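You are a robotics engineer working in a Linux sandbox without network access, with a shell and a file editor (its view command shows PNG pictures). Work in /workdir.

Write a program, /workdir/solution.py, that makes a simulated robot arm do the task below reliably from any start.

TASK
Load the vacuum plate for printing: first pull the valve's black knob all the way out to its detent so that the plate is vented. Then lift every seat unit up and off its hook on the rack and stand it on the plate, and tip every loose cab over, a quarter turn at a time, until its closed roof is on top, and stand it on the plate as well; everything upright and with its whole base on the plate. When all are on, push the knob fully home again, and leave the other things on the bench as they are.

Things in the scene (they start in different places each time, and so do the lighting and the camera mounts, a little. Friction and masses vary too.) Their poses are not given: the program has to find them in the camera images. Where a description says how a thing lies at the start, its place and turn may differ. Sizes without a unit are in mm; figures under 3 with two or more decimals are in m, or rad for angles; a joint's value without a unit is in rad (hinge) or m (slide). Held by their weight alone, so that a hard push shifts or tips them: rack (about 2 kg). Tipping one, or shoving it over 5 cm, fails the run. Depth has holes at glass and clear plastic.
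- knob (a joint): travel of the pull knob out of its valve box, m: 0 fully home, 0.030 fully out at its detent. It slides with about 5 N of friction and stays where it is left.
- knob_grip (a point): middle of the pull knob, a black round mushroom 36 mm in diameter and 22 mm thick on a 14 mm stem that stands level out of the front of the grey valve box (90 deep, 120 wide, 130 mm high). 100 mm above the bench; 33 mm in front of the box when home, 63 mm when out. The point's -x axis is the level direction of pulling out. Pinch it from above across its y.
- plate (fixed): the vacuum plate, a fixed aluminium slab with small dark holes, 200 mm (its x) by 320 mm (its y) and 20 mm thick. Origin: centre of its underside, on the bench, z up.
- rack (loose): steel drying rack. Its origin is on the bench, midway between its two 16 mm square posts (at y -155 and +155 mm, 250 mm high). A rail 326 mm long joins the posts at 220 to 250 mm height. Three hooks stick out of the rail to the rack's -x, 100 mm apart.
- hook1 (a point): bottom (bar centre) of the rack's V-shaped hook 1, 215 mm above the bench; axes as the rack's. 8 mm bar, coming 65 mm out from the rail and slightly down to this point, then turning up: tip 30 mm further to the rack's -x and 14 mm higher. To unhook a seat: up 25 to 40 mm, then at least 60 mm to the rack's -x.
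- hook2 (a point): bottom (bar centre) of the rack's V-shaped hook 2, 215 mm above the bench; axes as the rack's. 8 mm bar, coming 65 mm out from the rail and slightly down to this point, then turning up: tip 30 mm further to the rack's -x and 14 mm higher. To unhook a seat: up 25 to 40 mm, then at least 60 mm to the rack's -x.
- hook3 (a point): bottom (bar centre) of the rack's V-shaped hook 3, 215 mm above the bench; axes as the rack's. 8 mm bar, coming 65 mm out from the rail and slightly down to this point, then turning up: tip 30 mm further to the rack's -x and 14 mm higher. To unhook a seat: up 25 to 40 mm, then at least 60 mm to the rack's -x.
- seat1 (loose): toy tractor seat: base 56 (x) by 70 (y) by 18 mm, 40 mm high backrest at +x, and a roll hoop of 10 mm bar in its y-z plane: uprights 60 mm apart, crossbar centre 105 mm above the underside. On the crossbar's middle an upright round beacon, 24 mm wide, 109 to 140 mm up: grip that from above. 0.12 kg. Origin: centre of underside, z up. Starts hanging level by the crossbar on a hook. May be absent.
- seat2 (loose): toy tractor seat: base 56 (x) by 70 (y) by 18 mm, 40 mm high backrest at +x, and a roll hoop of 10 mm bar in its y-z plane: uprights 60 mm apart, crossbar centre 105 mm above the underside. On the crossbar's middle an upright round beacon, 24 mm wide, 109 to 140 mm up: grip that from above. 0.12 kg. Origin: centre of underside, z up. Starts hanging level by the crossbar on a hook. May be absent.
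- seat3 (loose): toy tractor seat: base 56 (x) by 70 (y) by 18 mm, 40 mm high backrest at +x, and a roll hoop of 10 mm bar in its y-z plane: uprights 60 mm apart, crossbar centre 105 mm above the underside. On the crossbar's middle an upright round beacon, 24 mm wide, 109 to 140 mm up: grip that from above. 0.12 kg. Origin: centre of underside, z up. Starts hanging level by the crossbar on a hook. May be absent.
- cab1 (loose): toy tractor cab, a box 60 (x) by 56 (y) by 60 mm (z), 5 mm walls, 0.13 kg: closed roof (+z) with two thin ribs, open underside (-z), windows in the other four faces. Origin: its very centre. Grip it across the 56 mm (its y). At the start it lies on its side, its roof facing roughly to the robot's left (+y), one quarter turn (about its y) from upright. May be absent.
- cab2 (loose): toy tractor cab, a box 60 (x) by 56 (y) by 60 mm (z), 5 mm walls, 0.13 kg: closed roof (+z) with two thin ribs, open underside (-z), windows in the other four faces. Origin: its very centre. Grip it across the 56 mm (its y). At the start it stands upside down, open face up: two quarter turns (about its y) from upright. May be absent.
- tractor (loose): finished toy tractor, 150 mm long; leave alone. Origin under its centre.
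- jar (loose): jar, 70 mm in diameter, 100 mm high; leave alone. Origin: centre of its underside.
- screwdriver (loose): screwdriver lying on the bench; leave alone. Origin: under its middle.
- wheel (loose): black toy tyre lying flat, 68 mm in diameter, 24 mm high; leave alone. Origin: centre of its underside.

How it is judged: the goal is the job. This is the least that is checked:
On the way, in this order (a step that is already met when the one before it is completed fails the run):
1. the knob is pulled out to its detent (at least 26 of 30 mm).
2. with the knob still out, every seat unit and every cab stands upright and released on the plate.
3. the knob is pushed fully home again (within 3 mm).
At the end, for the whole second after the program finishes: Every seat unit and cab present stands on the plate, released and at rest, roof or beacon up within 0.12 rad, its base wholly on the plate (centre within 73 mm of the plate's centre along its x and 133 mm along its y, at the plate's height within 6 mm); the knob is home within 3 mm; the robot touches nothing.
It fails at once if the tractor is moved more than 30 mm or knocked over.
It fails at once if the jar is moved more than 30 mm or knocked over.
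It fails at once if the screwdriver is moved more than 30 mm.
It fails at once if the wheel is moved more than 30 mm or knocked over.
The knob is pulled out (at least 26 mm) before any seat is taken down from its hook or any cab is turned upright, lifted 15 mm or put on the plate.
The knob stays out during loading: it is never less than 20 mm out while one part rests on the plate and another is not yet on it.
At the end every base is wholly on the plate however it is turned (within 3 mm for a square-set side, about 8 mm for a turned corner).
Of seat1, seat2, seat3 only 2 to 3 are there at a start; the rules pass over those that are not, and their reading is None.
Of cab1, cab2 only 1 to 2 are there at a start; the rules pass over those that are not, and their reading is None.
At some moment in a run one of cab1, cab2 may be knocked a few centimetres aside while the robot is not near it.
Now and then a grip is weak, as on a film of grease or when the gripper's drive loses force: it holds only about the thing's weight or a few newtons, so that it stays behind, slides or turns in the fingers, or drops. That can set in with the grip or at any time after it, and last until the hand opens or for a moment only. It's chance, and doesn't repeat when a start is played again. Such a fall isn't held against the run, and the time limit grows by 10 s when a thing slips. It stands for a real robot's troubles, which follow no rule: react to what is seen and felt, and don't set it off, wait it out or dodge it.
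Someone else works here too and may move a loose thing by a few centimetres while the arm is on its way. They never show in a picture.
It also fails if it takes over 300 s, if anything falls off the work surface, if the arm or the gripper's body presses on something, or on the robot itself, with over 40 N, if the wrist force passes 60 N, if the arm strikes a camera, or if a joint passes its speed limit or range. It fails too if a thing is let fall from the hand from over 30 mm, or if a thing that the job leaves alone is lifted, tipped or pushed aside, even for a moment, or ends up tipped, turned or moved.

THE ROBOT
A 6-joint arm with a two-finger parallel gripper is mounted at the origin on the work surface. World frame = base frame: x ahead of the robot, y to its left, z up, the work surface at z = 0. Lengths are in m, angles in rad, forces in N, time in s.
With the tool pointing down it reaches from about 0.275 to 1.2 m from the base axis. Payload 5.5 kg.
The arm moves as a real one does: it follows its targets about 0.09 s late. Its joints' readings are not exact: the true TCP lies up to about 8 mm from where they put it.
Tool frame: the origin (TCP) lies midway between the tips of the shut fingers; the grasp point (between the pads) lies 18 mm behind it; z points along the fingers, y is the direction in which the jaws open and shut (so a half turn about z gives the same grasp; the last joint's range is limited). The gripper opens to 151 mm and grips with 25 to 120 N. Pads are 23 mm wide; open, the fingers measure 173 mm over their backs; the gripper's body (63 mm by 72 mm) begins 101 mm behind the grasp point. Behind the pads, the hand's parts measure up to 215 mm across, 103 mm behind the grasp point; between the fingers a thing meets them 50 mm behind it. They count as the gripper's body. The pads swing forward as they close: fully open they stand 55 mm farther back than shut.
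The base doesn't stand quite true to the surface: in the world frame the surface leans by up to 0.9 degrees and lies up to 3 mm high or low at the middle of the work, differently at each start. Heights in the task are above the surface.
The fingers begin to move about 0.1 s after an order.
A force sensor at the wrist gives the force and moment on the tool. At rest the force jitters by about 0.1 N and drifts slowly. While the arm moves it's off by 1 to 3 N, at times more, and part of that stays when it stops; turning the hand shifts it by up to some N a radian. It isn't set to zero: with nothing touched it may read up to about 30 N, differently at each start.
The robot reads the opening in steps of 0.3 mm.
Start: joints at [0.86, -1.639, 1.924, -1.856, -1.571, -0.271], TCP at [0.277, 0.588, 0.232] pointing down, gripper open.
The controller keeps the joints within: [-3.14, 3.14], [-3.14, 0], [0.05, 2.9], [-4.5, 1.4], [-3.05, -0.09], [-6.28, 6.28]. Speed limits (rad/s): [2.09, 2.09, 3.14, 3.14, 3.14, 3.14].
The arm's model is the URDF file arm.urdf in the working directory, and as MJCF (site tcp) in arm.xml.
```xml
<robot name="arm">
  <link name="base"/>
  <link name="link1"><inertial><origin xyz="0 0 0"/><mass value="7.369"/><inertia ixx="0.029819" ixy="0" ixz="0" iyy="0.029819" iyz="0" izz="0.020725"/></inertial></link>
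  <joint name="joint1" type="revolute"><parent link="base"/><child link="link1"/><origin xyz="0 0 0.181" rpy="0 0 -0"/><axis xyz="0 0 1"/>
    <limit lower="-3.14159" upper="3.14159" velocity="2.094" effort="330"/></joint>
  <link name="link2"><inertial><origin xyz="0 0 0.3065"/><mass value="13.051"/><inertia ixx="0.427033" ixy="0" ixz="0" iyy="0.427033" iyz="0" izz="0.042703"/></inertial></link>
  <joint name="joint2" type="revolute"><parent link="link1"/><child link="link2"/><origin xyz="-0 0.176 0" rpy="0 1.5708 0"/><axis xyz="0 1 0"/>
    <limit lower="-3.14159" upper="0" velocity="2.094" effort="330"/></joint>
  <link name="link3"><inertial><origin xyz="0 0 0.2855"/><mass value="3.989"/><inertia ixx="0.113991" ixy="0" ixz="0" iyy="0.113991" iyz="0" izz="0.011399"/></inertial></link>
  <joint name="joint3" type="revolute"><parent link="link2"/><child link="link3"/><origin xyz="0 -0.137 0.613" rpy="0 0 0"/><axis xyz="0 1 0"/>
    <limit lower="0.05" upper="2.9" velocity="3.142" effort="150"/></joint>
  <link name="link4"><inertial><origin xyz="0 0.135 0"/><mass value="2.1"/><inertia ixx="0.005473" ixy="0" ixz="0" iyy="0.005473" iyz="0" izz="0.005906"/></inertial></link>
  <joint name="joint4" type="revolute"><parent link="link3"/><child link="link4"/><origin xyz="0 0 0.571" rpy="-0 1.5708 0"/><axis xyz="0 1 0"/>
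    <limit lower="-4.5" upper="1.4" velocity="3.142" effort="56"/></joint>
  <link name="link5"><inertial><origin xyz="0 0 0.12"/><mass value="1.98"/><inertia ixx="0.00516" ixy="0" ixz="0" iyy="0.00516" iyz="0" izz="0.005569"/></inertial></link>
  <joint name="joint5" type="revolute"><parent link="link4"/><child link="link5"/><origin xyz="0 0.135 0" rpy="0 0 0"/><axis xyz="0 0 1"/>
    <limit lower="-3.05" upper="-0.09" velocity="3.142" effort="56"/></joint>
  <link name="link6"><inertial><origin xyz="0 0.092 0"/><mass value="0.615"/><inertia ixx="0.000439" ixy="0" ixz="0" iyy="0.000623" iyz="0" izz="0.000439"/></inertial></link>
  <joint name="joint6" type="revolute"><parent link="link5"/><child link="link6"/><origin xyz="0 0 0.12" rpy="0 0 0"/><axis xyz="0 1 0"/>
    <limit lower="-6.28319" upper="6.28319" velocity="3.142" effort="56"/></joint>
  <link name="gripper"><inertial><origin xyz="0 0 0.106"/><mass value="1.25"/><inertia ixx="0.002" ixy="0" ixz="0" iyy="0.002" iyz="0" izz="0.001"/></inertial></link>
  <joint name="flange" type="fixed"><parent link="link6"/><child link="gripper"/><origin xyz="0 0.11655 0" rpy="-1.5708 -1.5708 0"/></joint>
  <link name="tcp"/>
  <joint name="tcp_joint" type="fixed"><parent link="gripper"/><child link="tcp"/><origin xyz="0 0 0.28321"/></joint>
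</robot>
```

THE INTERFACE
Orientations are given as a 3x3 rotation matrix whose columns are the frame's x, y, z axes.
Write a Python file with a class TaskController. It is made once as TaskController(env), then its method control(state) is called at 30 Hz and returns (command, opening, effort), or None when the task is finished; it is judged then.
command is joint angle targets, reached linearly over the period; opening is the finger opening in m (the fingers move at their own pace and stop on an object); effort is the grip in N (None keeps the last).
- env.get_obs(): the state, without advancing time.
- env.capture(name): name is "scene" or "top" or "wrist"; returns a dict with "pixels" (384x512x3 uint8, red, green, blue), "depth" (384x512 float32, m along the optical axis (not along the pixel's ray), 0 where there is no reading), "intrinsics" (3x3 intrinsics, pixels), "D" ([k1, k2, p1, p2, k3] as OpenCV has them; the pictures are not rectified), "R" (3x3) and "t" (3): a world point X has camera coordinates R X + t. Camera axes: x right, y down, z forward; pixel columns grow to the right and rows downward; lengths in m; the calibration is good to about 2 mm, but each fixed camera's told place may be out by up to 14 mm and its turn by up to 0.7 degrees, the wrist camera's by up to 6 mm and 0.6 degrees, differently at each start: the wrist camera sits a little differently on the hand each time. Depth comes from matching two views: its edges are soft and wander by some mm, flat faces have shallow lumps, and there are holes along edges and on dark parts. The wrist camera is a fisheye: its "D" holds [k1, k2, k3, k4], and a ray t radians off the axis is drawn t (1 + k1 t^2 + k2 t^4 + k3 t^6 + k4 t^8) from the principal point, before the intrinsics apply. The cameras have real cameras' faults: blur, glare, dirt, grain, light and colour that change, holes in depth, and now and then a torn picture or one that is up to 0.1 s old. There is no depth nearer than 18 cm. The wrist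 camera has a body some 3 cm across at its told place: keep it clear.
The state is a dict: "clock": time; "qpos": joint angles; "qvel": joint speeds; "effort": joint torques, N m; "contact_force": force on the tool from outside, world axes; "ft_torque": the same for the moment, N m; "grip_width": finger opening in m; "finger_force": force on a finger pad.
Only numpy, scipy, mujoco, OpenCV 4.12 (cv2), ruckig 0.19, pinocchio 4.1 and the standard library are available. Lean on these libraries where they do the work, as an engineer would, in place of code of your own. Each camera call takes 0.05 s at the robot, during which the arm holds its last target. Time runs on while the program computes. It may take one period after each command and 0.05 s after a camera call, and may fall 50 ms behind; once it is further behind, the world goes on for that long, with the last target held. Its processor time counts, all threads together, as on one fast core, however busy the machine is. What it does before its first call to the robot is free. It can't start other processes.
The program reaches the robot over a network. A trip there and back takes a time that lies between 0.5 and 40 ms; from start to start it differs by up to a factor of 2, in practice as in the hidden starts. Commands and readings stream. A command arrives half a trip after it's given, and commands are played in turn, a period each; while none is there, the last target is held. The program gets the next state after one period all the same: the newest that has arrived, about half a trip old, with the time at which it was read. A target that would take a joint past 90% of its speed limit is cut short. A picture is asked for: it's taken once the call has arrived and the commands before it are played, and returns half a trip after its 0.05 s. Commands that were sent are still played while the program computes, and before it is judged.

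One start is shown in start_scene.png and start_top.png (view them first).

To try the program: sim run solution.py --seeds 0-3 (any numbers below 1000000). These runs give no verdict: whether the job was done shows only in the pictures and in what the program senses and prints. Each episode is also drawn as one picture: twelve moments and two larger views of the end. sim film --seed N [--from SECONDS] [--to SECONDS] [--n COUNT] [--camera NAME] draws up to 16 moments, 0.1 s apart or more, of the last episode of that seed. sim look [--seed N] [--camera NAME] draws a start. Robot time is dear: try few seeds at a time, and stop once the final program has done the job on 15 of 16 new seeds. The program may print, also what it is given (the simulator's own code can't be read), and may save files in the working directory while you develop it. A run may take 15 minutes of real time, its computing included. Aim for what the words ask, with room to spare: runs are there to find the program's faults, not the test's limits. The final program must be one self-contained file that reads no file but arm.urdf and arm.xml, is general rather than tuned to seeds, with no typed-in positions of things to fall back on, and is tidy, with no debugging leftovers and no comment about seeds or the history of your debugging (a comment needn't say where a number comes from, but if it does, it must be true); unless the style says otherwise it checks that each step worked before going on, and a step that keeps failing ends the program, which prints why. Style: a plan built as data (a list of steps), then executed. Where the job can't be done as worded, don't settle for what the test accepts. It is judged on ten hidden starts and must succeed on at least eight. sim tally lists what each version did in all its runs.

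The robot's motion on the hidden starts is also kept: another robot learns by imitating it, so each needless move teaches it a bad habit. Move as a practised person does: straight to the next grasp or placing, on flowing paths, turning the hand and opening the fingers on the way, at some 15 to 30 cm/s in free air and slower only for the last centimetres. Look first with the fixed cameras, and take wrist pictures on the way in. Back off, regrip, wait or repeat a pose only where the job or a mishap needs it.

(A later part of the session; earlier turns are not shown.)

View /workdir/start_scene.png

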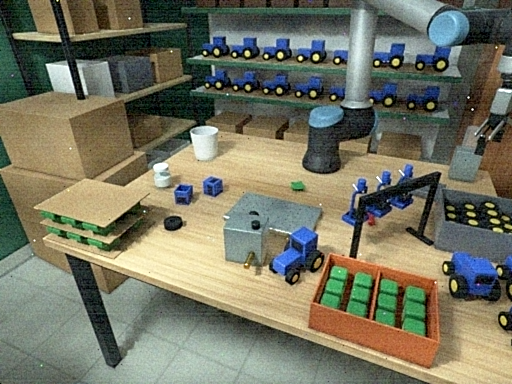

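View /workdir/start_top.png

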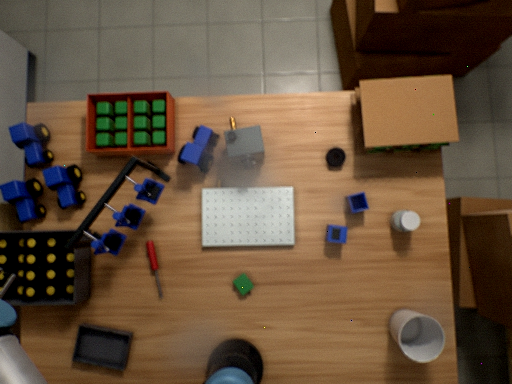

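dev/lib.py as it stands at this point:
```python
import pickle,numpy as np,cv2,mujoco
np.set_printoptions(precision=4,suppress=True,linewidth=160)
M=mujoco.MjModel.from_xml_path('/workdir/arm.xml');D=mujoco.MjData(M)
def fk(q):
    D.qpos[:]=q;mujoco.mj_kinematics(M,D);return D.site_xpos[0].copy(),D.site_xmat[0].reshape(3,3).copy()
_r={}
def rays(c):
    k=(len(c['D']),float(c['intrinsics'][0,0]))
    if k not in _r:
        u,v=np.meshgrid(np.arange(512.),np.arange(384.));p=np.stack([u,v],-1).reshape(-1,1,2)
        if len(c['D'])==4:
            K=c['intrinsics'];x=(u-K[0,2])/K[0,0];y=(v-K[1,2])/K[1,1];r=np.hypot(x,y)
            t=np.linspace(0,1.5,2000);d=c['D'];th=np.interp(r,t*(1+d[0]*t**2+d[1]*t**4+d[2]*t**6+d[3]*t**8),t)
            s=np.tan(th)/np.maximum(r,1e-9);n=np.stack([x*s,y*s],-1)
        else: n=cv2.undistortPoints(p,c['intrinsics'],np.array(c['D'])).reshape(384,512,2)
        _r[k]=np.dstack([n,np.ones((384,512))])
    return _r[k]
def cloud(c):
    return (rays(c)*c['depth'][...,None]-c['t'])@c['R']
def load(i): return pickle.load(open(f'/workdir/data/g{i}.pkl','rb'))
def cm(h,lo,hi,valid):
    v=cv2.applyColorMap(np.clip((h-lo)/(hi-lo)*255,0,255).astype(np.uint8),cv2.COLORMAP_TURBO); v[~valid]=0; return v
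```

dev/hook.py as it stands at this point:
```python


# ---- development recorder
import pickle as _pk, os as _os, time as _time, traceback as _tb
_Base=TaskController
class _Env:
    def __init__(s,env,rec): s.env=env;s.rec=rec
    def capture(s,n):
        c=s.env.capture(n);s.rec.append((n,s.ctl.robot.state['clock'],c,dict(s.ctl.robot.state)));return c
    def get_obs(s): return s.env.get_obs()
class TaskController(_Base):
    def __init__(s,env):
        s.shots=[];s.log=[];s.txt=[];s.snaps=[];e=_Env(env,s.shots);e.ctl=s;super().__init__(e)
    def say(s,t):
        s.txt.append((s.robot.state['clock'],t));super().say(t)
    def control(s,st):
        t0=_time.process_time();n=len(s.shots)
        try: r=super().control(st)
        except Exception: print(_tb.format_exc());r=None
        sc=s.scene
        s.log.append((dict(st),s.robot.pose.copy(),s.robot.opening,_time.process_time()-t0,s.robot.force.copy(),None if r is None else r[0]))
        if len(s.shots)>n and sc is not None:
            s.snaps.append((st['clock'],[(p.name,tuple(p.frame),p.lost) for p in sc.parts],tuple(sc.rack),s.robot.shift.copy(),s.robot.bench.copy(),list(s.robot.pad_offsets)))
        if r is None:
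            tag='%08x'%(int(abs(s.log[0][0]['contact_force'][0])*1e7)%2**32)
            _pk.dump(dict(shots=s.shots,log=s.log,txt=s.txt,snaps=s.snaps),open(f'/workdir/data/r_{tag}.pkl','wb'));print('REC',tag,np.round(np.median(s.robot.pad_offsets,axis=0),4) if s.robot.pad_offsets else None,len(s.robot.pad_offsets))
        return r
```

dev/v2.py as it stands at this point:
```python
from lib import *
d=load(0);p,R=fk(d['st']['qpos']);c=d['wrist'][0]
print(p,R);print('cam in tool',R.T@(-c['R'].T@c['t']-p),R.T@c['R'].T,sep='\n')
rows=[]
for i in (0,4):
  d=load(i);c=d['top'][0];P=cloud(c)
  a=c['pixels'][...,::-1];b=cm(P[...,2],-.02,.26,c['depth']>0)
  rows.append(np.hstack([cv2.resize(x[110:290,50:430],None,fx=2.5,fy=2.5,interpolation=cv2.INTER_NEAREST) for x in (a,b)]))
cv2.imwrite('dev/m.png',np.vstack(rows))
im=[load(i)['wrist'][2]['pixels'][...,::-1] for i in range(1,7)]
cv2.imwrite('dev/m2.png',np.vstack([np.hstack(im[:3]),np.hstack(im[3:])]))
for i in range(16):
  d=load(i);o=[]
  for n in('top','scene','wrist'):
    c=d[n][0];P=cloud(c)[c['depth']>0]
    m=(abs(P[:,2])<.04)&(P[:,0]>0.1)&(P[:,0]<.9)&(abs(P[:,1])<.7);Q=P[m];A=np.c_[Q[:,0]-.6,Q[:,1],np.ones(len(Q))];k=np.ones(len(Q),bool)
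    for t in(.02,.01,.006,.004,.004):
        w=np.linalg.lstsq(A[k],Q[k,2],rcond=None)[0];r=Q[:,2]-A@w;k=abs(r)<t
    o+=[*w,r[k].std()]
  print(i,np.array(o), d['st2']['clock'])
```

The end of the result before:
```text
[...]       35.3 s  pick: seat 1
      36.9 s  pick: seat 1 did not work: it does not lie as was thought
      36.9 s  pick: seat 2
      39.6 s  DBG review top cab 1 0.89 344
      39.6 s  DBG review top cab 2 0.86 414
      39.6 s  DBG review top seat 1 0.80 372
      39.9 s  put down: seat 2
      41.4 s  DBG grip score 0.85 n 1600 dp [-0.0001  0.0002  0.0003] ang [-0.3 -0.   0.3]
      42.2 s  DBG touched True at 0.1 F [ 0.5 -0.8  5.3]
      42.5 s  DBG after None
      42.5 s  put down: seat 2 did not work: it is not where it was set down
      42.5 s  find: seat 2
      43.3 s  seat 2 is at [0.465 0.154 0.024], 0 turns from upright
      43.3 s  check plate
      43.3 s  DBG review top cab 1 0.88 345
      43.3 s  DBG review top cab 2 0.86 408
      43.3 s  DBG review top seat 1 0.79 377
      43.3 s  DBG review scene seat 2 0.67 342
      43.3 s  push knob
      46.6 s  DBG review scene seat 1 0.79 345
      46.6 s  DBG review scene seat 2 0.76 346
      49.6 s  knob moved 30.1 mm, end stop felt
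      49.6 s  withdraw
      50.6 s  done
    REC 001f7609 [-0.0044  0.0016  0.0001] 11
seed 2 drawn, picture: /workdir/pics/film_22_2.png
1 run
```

View /workdir/pics/film_22_2.png

```bash
cd /workdir; cat > dev/rec.py <<'E'
from lib import pickle,np,cv2,fk,cloud,cm
import sys
def rec(tag): return pickle.load(open(f'/workdir/data/r_{tag}.pkl','rb'))
def sheet(r,t0,t1,cam='wrist',out='dev/m.png',n=4,crop=(90,270,140,400)):
    ims=[]
    for name,t,c,st in r['shots']:
        if name==cam and t0<=t<=t1:
            a=c['pixels'][...,::-1];b=cm(cloud(c)[...,2],-.01,.2,c['depth']>0)
            im=np.vstack([cv2.resize(x[crop[0]:crop[1],crop[2]:crop[3]],None,fx=1.8,fy=1.8) for x in(a,b)]);cv2.putText(im,'%.1f'%t,(5,20),0,.7,(0,0,255),2);ims.append(im)
    while len(ims)%n: ims.append(ims[0]*0)
    cv2.imwrite(out,np.vstack([np.hstack(ims[k:k+n]) for k in range(0,len(ims),n)]))
def trace(r,t0,t1,step=1):
    for st,pose,op,cpu,f,q in r['log'][::step]:
        if t0<=st['clock']<=t1:
            p,R=fk(st['qpos']);print('%.2f'%st['clock'],'cmd',(pose[:3]*1e3).round(1),np.degrees(pose[3:]).round(0),'meas',((p-.018*R[:,2])*1e3).round(1),'F',f.round(1),'w %.1f ff %.1f cpu %.0f'%(st['grip_width']*1e3,st['finger_force'],cpu*1e3))
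def plot(r,out='dev/m2.png'):
    L=r['log'];t=np.array([l[0]['clock'] for l in L]);P=np.array([fk(l[0]['qpos'])[0] for l in L]);v=np.r_[0,np.linalg.norm(np.diff(P,axis=0),axis=1)/np.maximum(np.diff(t),1e-3)]
    W=1900;im=np.full((900,W,3),255,np.uint8);X=(t/t[-1]*(W-10)).astype(int)
    rows=[('speed 0-.4',v,0,.4),('z 0-.4',P[:,2],0,.4),('F 0-30',np.array([np.linalg.norm(l[4]) for l in L]),0,30),('w',np.array([l[0]['grip_width'] for l in L]),0,.1),('ff',np.array([l[0]['finger_force'] for l in L]),0,50),('qvel',np.array([np.abs(l[0]['qvel']).max() for l in L]),0,3)]
    for k,(n,y,lo,hi) in enumerate(rows):
        Y=(150*(k+1)-5-np.clip((y-lo)/(hi-lo),0,1)*140).astype(int);cv2.polylines(im,[np.c_[X,Y]],False,(160,0,0));cv2.putText(im,n,(5,150*k+15),0,.5,0);cv2.line(im,(0,150*k-5),(W,150*k-5),(200,)*3)
    for s in range(0,int(t[-1]),5): cv2.putText(im,str(s),(int(s/t[-1]*(W-10)),895),0,.5,(0,0,255))
    cv2.imwrite(out,im)
E
cd dev; python3 -c "
from rec import *
r=rec('001f7609');sheet(r,7,35,out='m.png');plot(r,'m2.png');trace(r,5.2,7.9);trace(r,12.4,13.2)"
```

View /workdir/dev/m.png

View /workdir/dev/m2.png

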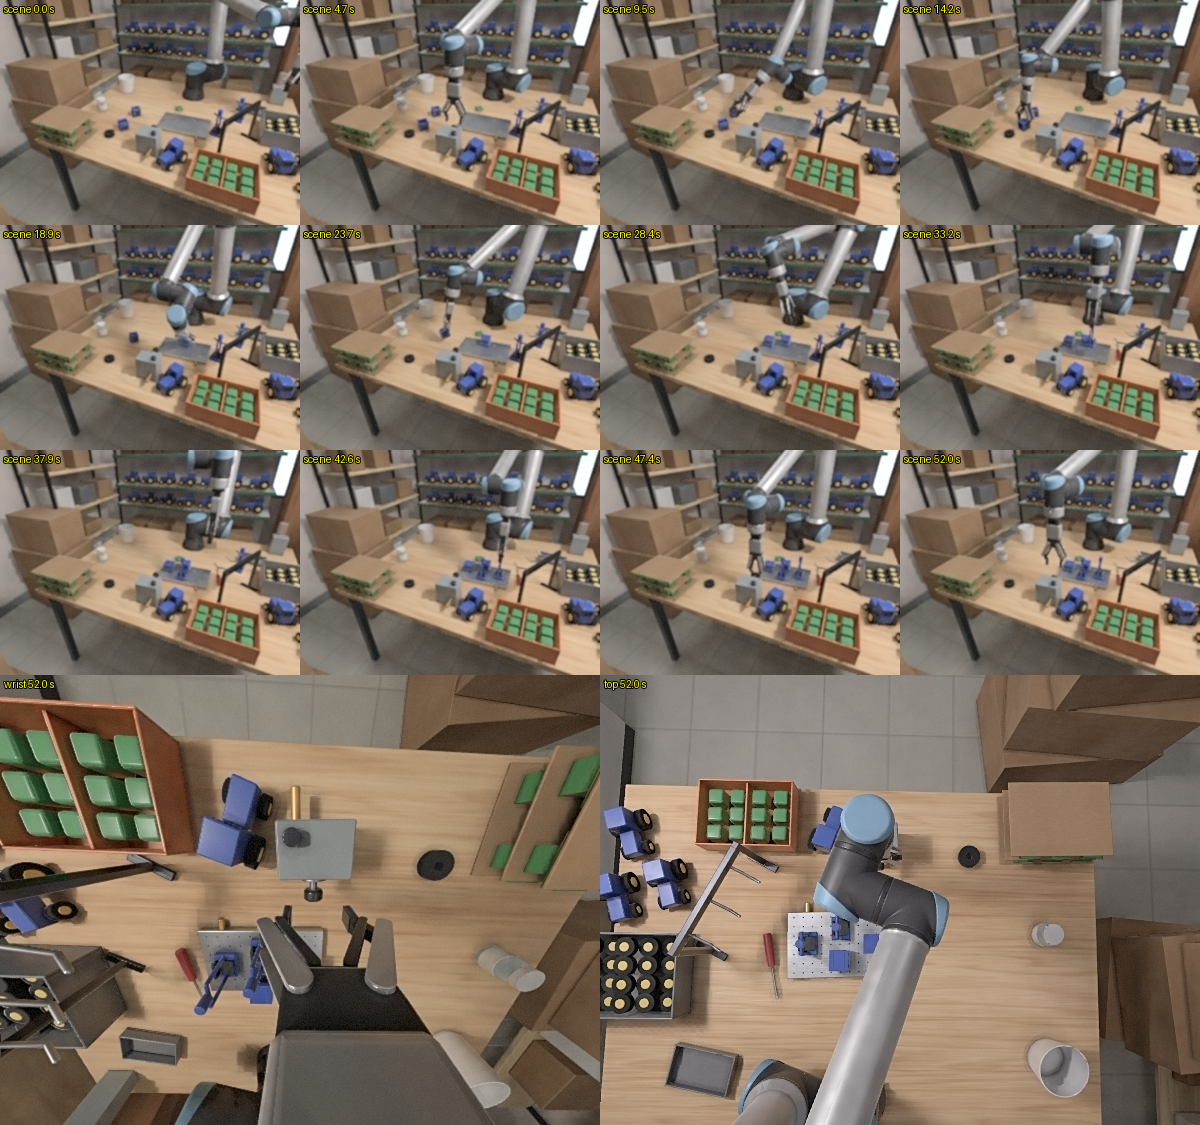

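```text
5.20 cmd [688.2 -60.7  98. ] [3. 0.] meas [675.9 -62.6  95.5] F [ 0.1  0.2 -0.9] w 50.1 ff 0.0 cpu 0
5.23 cmd [688.2 -60.7  97.9] [3. 0.] meas [675.8 -62.5  94.2] F [ 0.1  0.2 -0.4] w 50.1 ff 0.0 cpu 0
5.27 cmd [688.2 -60.7  97.9] [3. 0.] meas [675.8 -62.5  93.5] F [ 0.2 -0.  -0. ] w 50.1 ff 0.0 cpu 0
5.30 cmd [688.2 -60.7  97.9] [3. 0.] meas [675.8 -62.6  93. ] F [-0.1  0.3 -0.2] w 50.1 ff 0.0 cpu 0
5.33 cmd [688.2 -60.7  97.9] [3. 0.] meas [675.9 -62.6  92.8] F [-0.1  0.1  0.1] w 50.1 ff 0.0 cpu 0
5.37 cmd [688.2 -60.7  97.9] [3. 0.] meas [675.9 -62.6  92.8] F [-0.2  0.2  0.3] w 50.1 ff 0.0 cpu 1
5.40 cmd [688.2 -60.7  97.9] [3. 0.] meas [676.  -62.6  92.8] F [-0.2  0.2  0.5] w 47.3 ff 0.0 cpu 0
5.43 cmd [688.2 -60.7  97.9] [3. 0.] meas [676.  -62.6  92.8] F [-0.1  0.3  0.6] w 42.3 ff 0.0 cpu 0
5.47 cmd [688.2 -60.7  98. ] [3. 0.] meas [676.  -62.6  92.8] F [-2.7  7.7  5.7] w 37.2 ff 4.8 cpu 0
5.50 cmd [688.2 -60.6  98. ] [3. 0.] meas [676.  -61.9  92.9] F [-6.2 10.2 14.5] w 34.7 ff 24.7 cpu 0
5.53 cmd [688.2 -60.6  98.1] [3. 0.] meas [676.1 -61.9  93.1] F [-4.5  9.4  9.6] w 34.7 ff 24.3 cpu 0
5.57 cmd [688.2 -60.6  98.1] [3. 0.] meas [676.  -61.8  93.1] F [-3.6  9.   8.6] w 34.7 ff 24.2 cpu 0
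5.60 cmd [688.2 -60.5  98.1] [3. 0.] meas [676.1 -61.8  93.1] F [-3.3  8.8  7.9] w 34.7 ff 24.3 cpu 0
5.63 cmd [688.2 -60.5  98.1] [3. 0.] meas [676.1 -61.8  93.1] F [-3.1  8.4  7.4] w 34.7 ff 24.4 cpu 0
5.67 cmd [688.2 -60.5  98.2] [3. 0.] meas [676.  -61.8  93.1] F [-2.6  8.1  6.6] w 34.7 ff 24.4 cpu 0
5.70 cmd [688.2 -60.4  98.2] [3. 0.] meas [676.  -61.7  93.2] F [-2.2  8.1  6.5] w 34.7 ff 24.5 cpu 0
5.73 cmd [688.2 -60.4  98.2] [3. 0.] meas [676.1 -61.7  93.2] F [-2.   8.   5.9] w 34.7 ff 24.5 cpu 0
5.77 cmd [688.2 -60.4  98.2] [3. 0.] meas [676.1 -61.7  93.2] F [-1.8  7.5  5.7] w 34.7 ff 24.6 cpu 0
5.80 cmd [688.2 -60.4  98.2] [3. 0.] meas [676.1 -61.7  93.2] F [-1.5  7.3  5.2] w 34.7 ff 24.6 cpu 1
5.83 cmd [688.2 -60.3  98.3] [3. 0.] meas [676.1 -61.7  93.2] F [-1.4  7.2  4.9] w 34.7 ff 24.7 cpu 0
5.87 cmd [688.2 -60.3  98.3] [3. 0.] meas [676.1 -61.7  93.2] F [-1.3  7.   4.5] w 34.7 ff 24.7 cpu 0
5.90 cmd [688.2 -60.3  98.3] [3. 0.] meas [676.1 -61.7  93.2] F [-1.1  6.9  4.2] w 34.7 ff 24.7 cpu 0
5.93 cmd [688.2 -60.3  98.3] [3. 0.] meas [676.  -61.6  93.2] F [-0.9  6.6  4. ] w 34.7 ff 24.8 cpu 0
5.97 cmd [688.2 -60.3  98.3] [3. 0.] meas [676.  -61.7  93.2] F [-0.8  6.3  3.7] w 34.7 ff 24.8 cpu 0
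6.00 cmd [688.2 -60.2  98.3] [3. 0.] meas [676.1 -61.7  93.2] F [-0.5  6.3  3.3] w 34.7 ff 24.8 cpu 0
6.03 cmd [688.2 -60.2  98.3] [3. 0.] meas [676.1 -61.6  93.3] F [-0.6  6.3  3.3] w 34.7 ff 24.8 cpu 0
6.07 cmd [688.2 -60.2  98.3] [3. 0.] meas [676.1 -61.6  93.2] F [-0.4  6.   3.1] w 34.7 ff 24.9 cpu 0
6.10 cmd [688.2 -60.2  98.3] [3. 0.] meas [676.1 -61.6  93.3] F [-0.2  5.8  2.8] w 34.7 ff 24.9 cpu 0
6.13 cmd [688.2 -60.2  98.4] [3. 0.] meas [676.  -61.6  93.3] F [-0.1  5.7  2.5] w 34.7 ff 24.9 cpu 0
6.17 cmd [687.9 -60.1  98.4] [3. 0.] meas [676.  -61.7  93.3] F [-0.   5.5  2.4] w 34.7 ff 24.9 cpu 0
6.20 cmd [687.2 -60.2  98.4] [3. 0.] meas [676.1 -61.6  93.3] F [0.3 5.4 2.2] w 34.7 ff 24.9 cpu 0
6.23 cmd [686.2 -60.2  98.4] [3. 0.] meas [676.  -61.6  93.3] F [1.7 5.2 1.4] w 34.7 ff 25.0 cpu 0
6.27 cmd [684.9 -60.2  98.4] [3. 0.] meas [675.9 -61.7  93.3] F [ 5.5  4.7 -1. ] w 34.4 ff 25.3 cpu 0
6.30 cmd [683.2 -60.3  98.4] [3. 0.] meas [675.6 -61.7  93.4] F [ 6.   4.4 -2.4] w 34.4 ff 25.5 cpu 0
6.33 cmd [681.2 -60.4  98.4] [3. 0.] meas [674.8 -61.7  93.4] F [ 5.9  4.4 -2.3] w 34.4 ff 25.5 cpu 0
6.37 cmd [679.2 -60.5  98.4] [3. 0.] meas [673.7 -61.8  93.4] F [ 5.9  4.9 -2.1] w 34.4 ff 25.5 cpu 0
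6.40 cmd [677.2 -60.6  98.4] [3. 0.] meas [672.3 -61.9  93.3] F [ 5.6  3.8 -2.4] w 34.4 ff 25.5 cpu 1
6.43 cmd [675.2 -60.6  98.3] [3. 0.] meas [670.6 -61.9  93.3] F [ 6.3  3.9 -2.2] w 34.4 ff 25.5 cpu 0
6.47 cmd [673.2 -60.7  98.3] [3. 0.] meas [668.8 -62.   93.3] F [ 6.1  4.3 -1.7] w 34.4 ff 25.5 cpu 0
6.50 cmd [671.2 -60.8  98.3] [3. 0.] meas [666.9 -62.1  93.4] F [ 5.8  3.  -2. ] w 34.4 ff 25.5 cpu 0
6.53 cmd [669.2 -60.9  98.3] [3. 0.] meas [664.9 -62.2  93.3] F [ 7.1  2.9 -1.9] w 34.4 ff 25.5 cpu 0
6.57 cmd [667.2 -61.   98.3] [3. 0.] meas [662.9 -62.3  93.4] F [ 6.4  3.4 -2.2] w 34.4 ff 25.5 cpu 0
6.60 cmd [665.5 -61.1  98.3] [3. 0.] meas [660.9 -62.4  93.4] F [ 5.4  2.3 -2.1] w 34.4 ff 25.5 cpu 0
6.63 cmd [663.9 -61.1  98.3] [3. 0.] meas [659.  -62.5  93.4] F [ 5.2  2.6 -1.9] w 34.4 ff 25.5 cpu 0
6.67 cmd [662.6 -61.2  98.3] [3. 0.] meas [656.9 -62.6  93.3] F [ 5.1  2.4 -2.2] w 34.4 ff 25.5 cpu 0
6.70 cmd [661.6 -61.2  98.3] [3. 0.] meas [655.1 -62.7  93.3] F [ 6.  3. -2.] w 34.4 ff 25.5 cpu 0
6.73 cmd [660.8 -61.2  98.3] [3. 0.] meas [653.5 -62.8  93.4] F [ 6.2  2.8 -1.7] w 34.4 ff 25.5 cpu 0
6.77 cmd [660.3 -61.3  98.3] [3. 0.] meas [652.  -62.9  93.4] F [ 6.2  2.9 -1.4] w 34.4 ff 25.6 cpu 0
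6.80 cmd [660.1 -61.3  98.3] [3. 0.] meas [650.8 -62.9  93.3] F [ 6.   2.8 -1.3] w 34.4 ff 25.6 cpu 0
6.83 cmd [659.9 -61.3  98.3] [3. 0.] meas [649.8 -62.9  93.3] F [ 5.4  2.4 -0.6] w 34.4 ff 25.6 cpu 0
6.87 cmd [659.7 -61.3  98.3] [3. 0.] meas [649.1 -63.   93.3] F [ 5.1  2.3 -0.3] w 34.4 ff 25.6 cpu 0
6.90 cmd [659.5 -61.3  98.3] [3. 0.] meas [648.6 -63.   93.3] F [ 4.9  2.4 -0.6] w 34.4 ff 25.6 cpu 1
6.93 cmd [659.3 -61.3  98.3] [3. 0.] meas [648.3 -63.   93.3] F [ 5.2  2.4 -0.5] w 34.4 ff 25.6 cpu 0
6.97 cmd [659.1 -61.3  98.3] [3. 0.] meas [648.1 -63.   93.4] F [ 5.1  2.4 -0.8] w 34.4 ff 25.6 cpu 0
7.00 cmd [658.9 -61.3  98.3] [3. 0.] meas [647.9 -63.   93.3] F [ 5.3  2.6 -0.8] w 34.4 ff 25.6 cpu 0
7.03 cmd [658.7 -61.3  98.3] [3. 0.] meas [647.7 -63.   93.4] F [ 5.   2.6 -0.7] w 34.4 ff 25.6 cpu 0
7.07 cmd [658.5 -61.3  98.3] [3. 0.] meas [647.5 -63.1  93.3] F [ 5.1  2.3 -0.6] w 34.4 ff 25.6 cpu 0
7.10 cmd [658.3 -61.3  98.3] [3. 0.] meas [647.3 -63.1  93.3] F [ 4.9  2.4 -0.5] w 34.4 ff 25.6 cpu 0
7.13 cmd [658.1 -61.3  98.3] [3. 0.] meas [647.1 -63.1  93.3] F [ 5.1  2.3 -0.5] w 34.4 ff 25.6 cpu 0
7.17 cmd [657.9 -61.3  98.3] [3. 0.] meas [646.9 -63.   93.3] F [ 5.2  2.4 -0.6] w 34.4 ff 25.6 cpu 0
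7.20 cmd [657.7 -61.3  98.3] [3. 0.] meas [646.7 -63.1  93.3] F [ 5.   2.1 -0.3] w 34.4 ff 25.6 cpu 0
7.23 cmd [657.5 -61.4  98.3] [3. 0.] meas [646.5 -63.1  93.3] F [ 4.9  2.1 -0.3] w 34.4 ff 25.6 cpu 0
7.27 cmd [657.3 -61.4  98.3] [3. 0.] meas [646.4 -63.1  93.4] F [ 7.6  2.4 -1.4] w 34.4 ff 25.5 cpu 0
7.30 cmd [657.1 -61.4  98.3] [3. 0.] meas [646.3 -63.1  93.4] F [ 9.9  2.5 -3.9] w 34.4 ff 25.6 cpu 0
7.33 cmd [656.9 -61.4  98.3] [3. 0.] meas [646.2 -63.1  93.4] F [12.1  2.6 -5.8] w 34.4 ff 25.8 cpu 0
7.37 cmd [656.7 -61.4  98.2] [3. 0.] meas [646.2 -63.1  93.5] F [14.2  2.7 -7.2] w 34.4 ff 26.0 cpu 1
7.40 cmd [658.3 -61.2  98.8] [ 3. -0.] meas [646.1 -63.1  93.5] F [11.5  1.8 -6.1] w 34.4 ff 26.2 cpu 0
7.43 cmd [658.3 -61.2  98.8] [ 3. -0.] meas [646.1 -63.1  93.5] F [ 9.5  1.2 -5.2] w 34.4 ff 26.4 cpu 0
7.47 cmd [658.3 -61.2  98.8] [ 3. -0.] meas [646.2 -63.1  93.6] F [ 3.4  0.2 -3.8] w 34.4 ff 26.5 cpu 0
7.50 cmd [658.3 -61.2  98.8] [ 3. -0.] meas [646.4 -62.9  93.6] F [-1.  -0.3 -0.9] w 34.4 ff 26.7 cpu 0
7.53 cmd [658.3 -61.2  98.8] [ 3. -0.] meas [646.3 -63.   93.5] F [-7.4 -1.   4.7] w 36.9 ff 0.0 cpu 0
7.57 cmd [658.3 -61.2  98.8] [ 3. -0.] meas [646.1 -63.   93.5] F [-5.  -0.5  3.9] w 42.0 ff 0.0 cpu 0
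7.60 cmd [658.3 -61.2  98.8] [ 3. -0.] meas [646.1 -63.1  93.5] F [-3.5 -0.3  2.7] w 47.3 ff 0.0 cpu 0
7.63 cmd [658.3 -61.2  98.8] [ 3. -0.] meas [646.1 -63.1  93.5] F [-2.4 -0.3  1.8] w 52.6 ff 0.0 cpu 0
7.67 cmd [658.3 -61.2  98.8] [ 3. -0.] meas [646.1 -63.1  93.5] F [-1.7 -0.1  1.4] w 57.9 ff 0.0 cpu 0
7.70 cmd [658.3 -61.2  98.8] [ 3. -0.] meas [646.2 -63.1  93.6] F [-1.1  0.1  0.9] w 63.5 ff 0.0 cpu 0
7.73 cmd [658.3 -61.2  98.8] [ 3. -0.] meas [646.1 -63.1  93.6] F [-1.  -0.3  0.8] w 68.6 ff 0.0 cpu 29
7.83 cmd [658.3 -61.2  99. ] [ 3. -0.] meas [646.1 -63.1  93.6] F [-1.  -0.1  0.5] w 70.1 ff 0.0 cpu 0
7.86 cmd [658.3 -61.2  99.4] [ 3. -0.] meas [646.1 -63.1  93.5] F [-1.  -0.3  0.7] w 70.1 ff 0.0 cpu 0
7.89 cmd [658.3 -61.2 100.3] [ 3. -0.] meas [646.1 -63.1  93.7] F [-0.8 -0.4  0.3] w 70.1 ff 0.0 cpu 0
12.43 cmd [ 640.6 -291.9   62.9] [-19.  37.] meas [ 628.8 -294.3   55.1] F [0.3 0.6 0.3] w 55.4 ff 26.8 cpu 18
12.52 cmd [ 640.6 -291.9   62.3] [-19.  39.] meas [ 628.7 -294.1   53.1] F [ 3.7 -1.9 -4.6] w 55.4 ff 26.8 cpu 10
12.55 cmd [ 640.5 -291.9   54.2] [-18.  39.] meas [ 628.6 -294.    52.8] F [-1.8 -0.1  0.7] w 55.4 ff 26.8 cpu 2
12.58 cmd [ 640.3 -291.8   51.5] [-18.  40.] meas [ 628.6 -293.9   52.9] F [-1.1 -0.1  1.6] w 55.4 ff 26.8 cpu 0
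12.62 cmd [ 640.  -291.7   49.1] [-18.  41.] meas [ 628.7 -294.    52.1] F [ 2.2 -1.3  1.5] w 55.4 ff 26.8 cpu 0
12.65 cmd [ 639.6 -291.6   46.7] [-17.  42.] meas [ 628.7 -294.1   50.1] F [ 1.3 -0.6  0.7] w 55.4 ff 26.9 cpu 0
12.68 cmd [ 639.4 -291.6   43.8] [-17.  43.] meas [ 628.5 -294.    47.6] F [0.3 0.  0.3] w 55.4 ff 26.9 cpu 0
12.72 cmd [ 639.3 -291.5   40.1] [-17.  44.] meas [ 628.1 -293.9   45. ] F [ 1.  -0.2  0.1] w 55.4 ff 26.8 cpu 0
12.75 cmd [ 639.2 -291.5   36.9] [-17.  44.] meas [ 627.8 -293.7   42.4] F [1.2 0.6 0.4] w 55.4 ff 26.8 cpu 0
12.78 cmd [ 639.2 -291.5   34.6] [-17.  44.] meas [ 627.6 -293.6   39.5] F [ 1.9  1.3 -0.4] w 55.4 ff 26.8 cpu 0
12.82 cmd [ 639.2 -291.5   33.1] [-17.  44.] meas [ 627.4 -293.6   36.4] F [ 1.3  1.1 -1.1] w 55.4 ff 26.9 cpu 0
12.85 cmd [ 639.2 -291.5   32.6] [-17.  44.] meas [ 627.2 -293.4   33. ] F [ 0.7  1.6 -1.4] w 55.4 ff 26.9 cpu 0
12.88 cmd [ 639.3 -291.4   36.2] [-17.  43.] meas [ 627.1 -293.3   30.3] F [ 4.8 -0.8  9. ] w 55.7 ff 28.4 cpu 0
12.92 cmd [ 639.3 -291.4   36.2] [-17.  43.] meas [ 627.  -293.5   29. ] F [ 1.3 -0.1 23.7] w 55.7 ff 28.4 cpu 0
12.95 cmd [ 639.3 -291.4   36.2] [-17.  43.] meas [ 627.1 -293.4   29.3] F [-2.1  0.8  1.1] w 55.4 ff 26.7 cpu 0
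12.98 cmd [ 639.3 -291.4   36.2] [-17.  43.] meas [ 627.1 -293.4   29.6] F [ -1.3  -0.2 -10.8] w 55.4 ff 26.3 cpu 0
13.02 cmd [ 639.3 -291.4   36.2] [-17.  43.] meas [ 627.1 -293.4   29.9] F [-0.7  0.2 -6.2] w 58.2 ff 0.0 cpu 0
13.05 cmd [ 639.3 -291.4   36.2] [-17.  43.] meas [ 627.2 -293.4   30.2] F [-0.4  0.3 -4.1] w 63.2 ff 0.0 cpu 0
13.08 cmd [ 639.3 -291.4   36.2] [-17.  43.] meas [ 627.2 -293.3   30.3] F [-0.3 -0.1 -3.2] w 68.6 ff 0.0 cpu 0
13.12 cmd [ 639.3 -291.4   36.2] [-17.  43.] meas [ 627.2 -293.4   30.4] F [-0.3  0.1 -2.1] w 73.9 ff 0.0 cpu 0
13.15 cmd [ 639.3 -291.4   36.2] [-17.  43.] meas [ 627.1 -293.3   30.4] F [-0.1  0.  -2. ] w 78.7 ff 0.0 cpu 74
```

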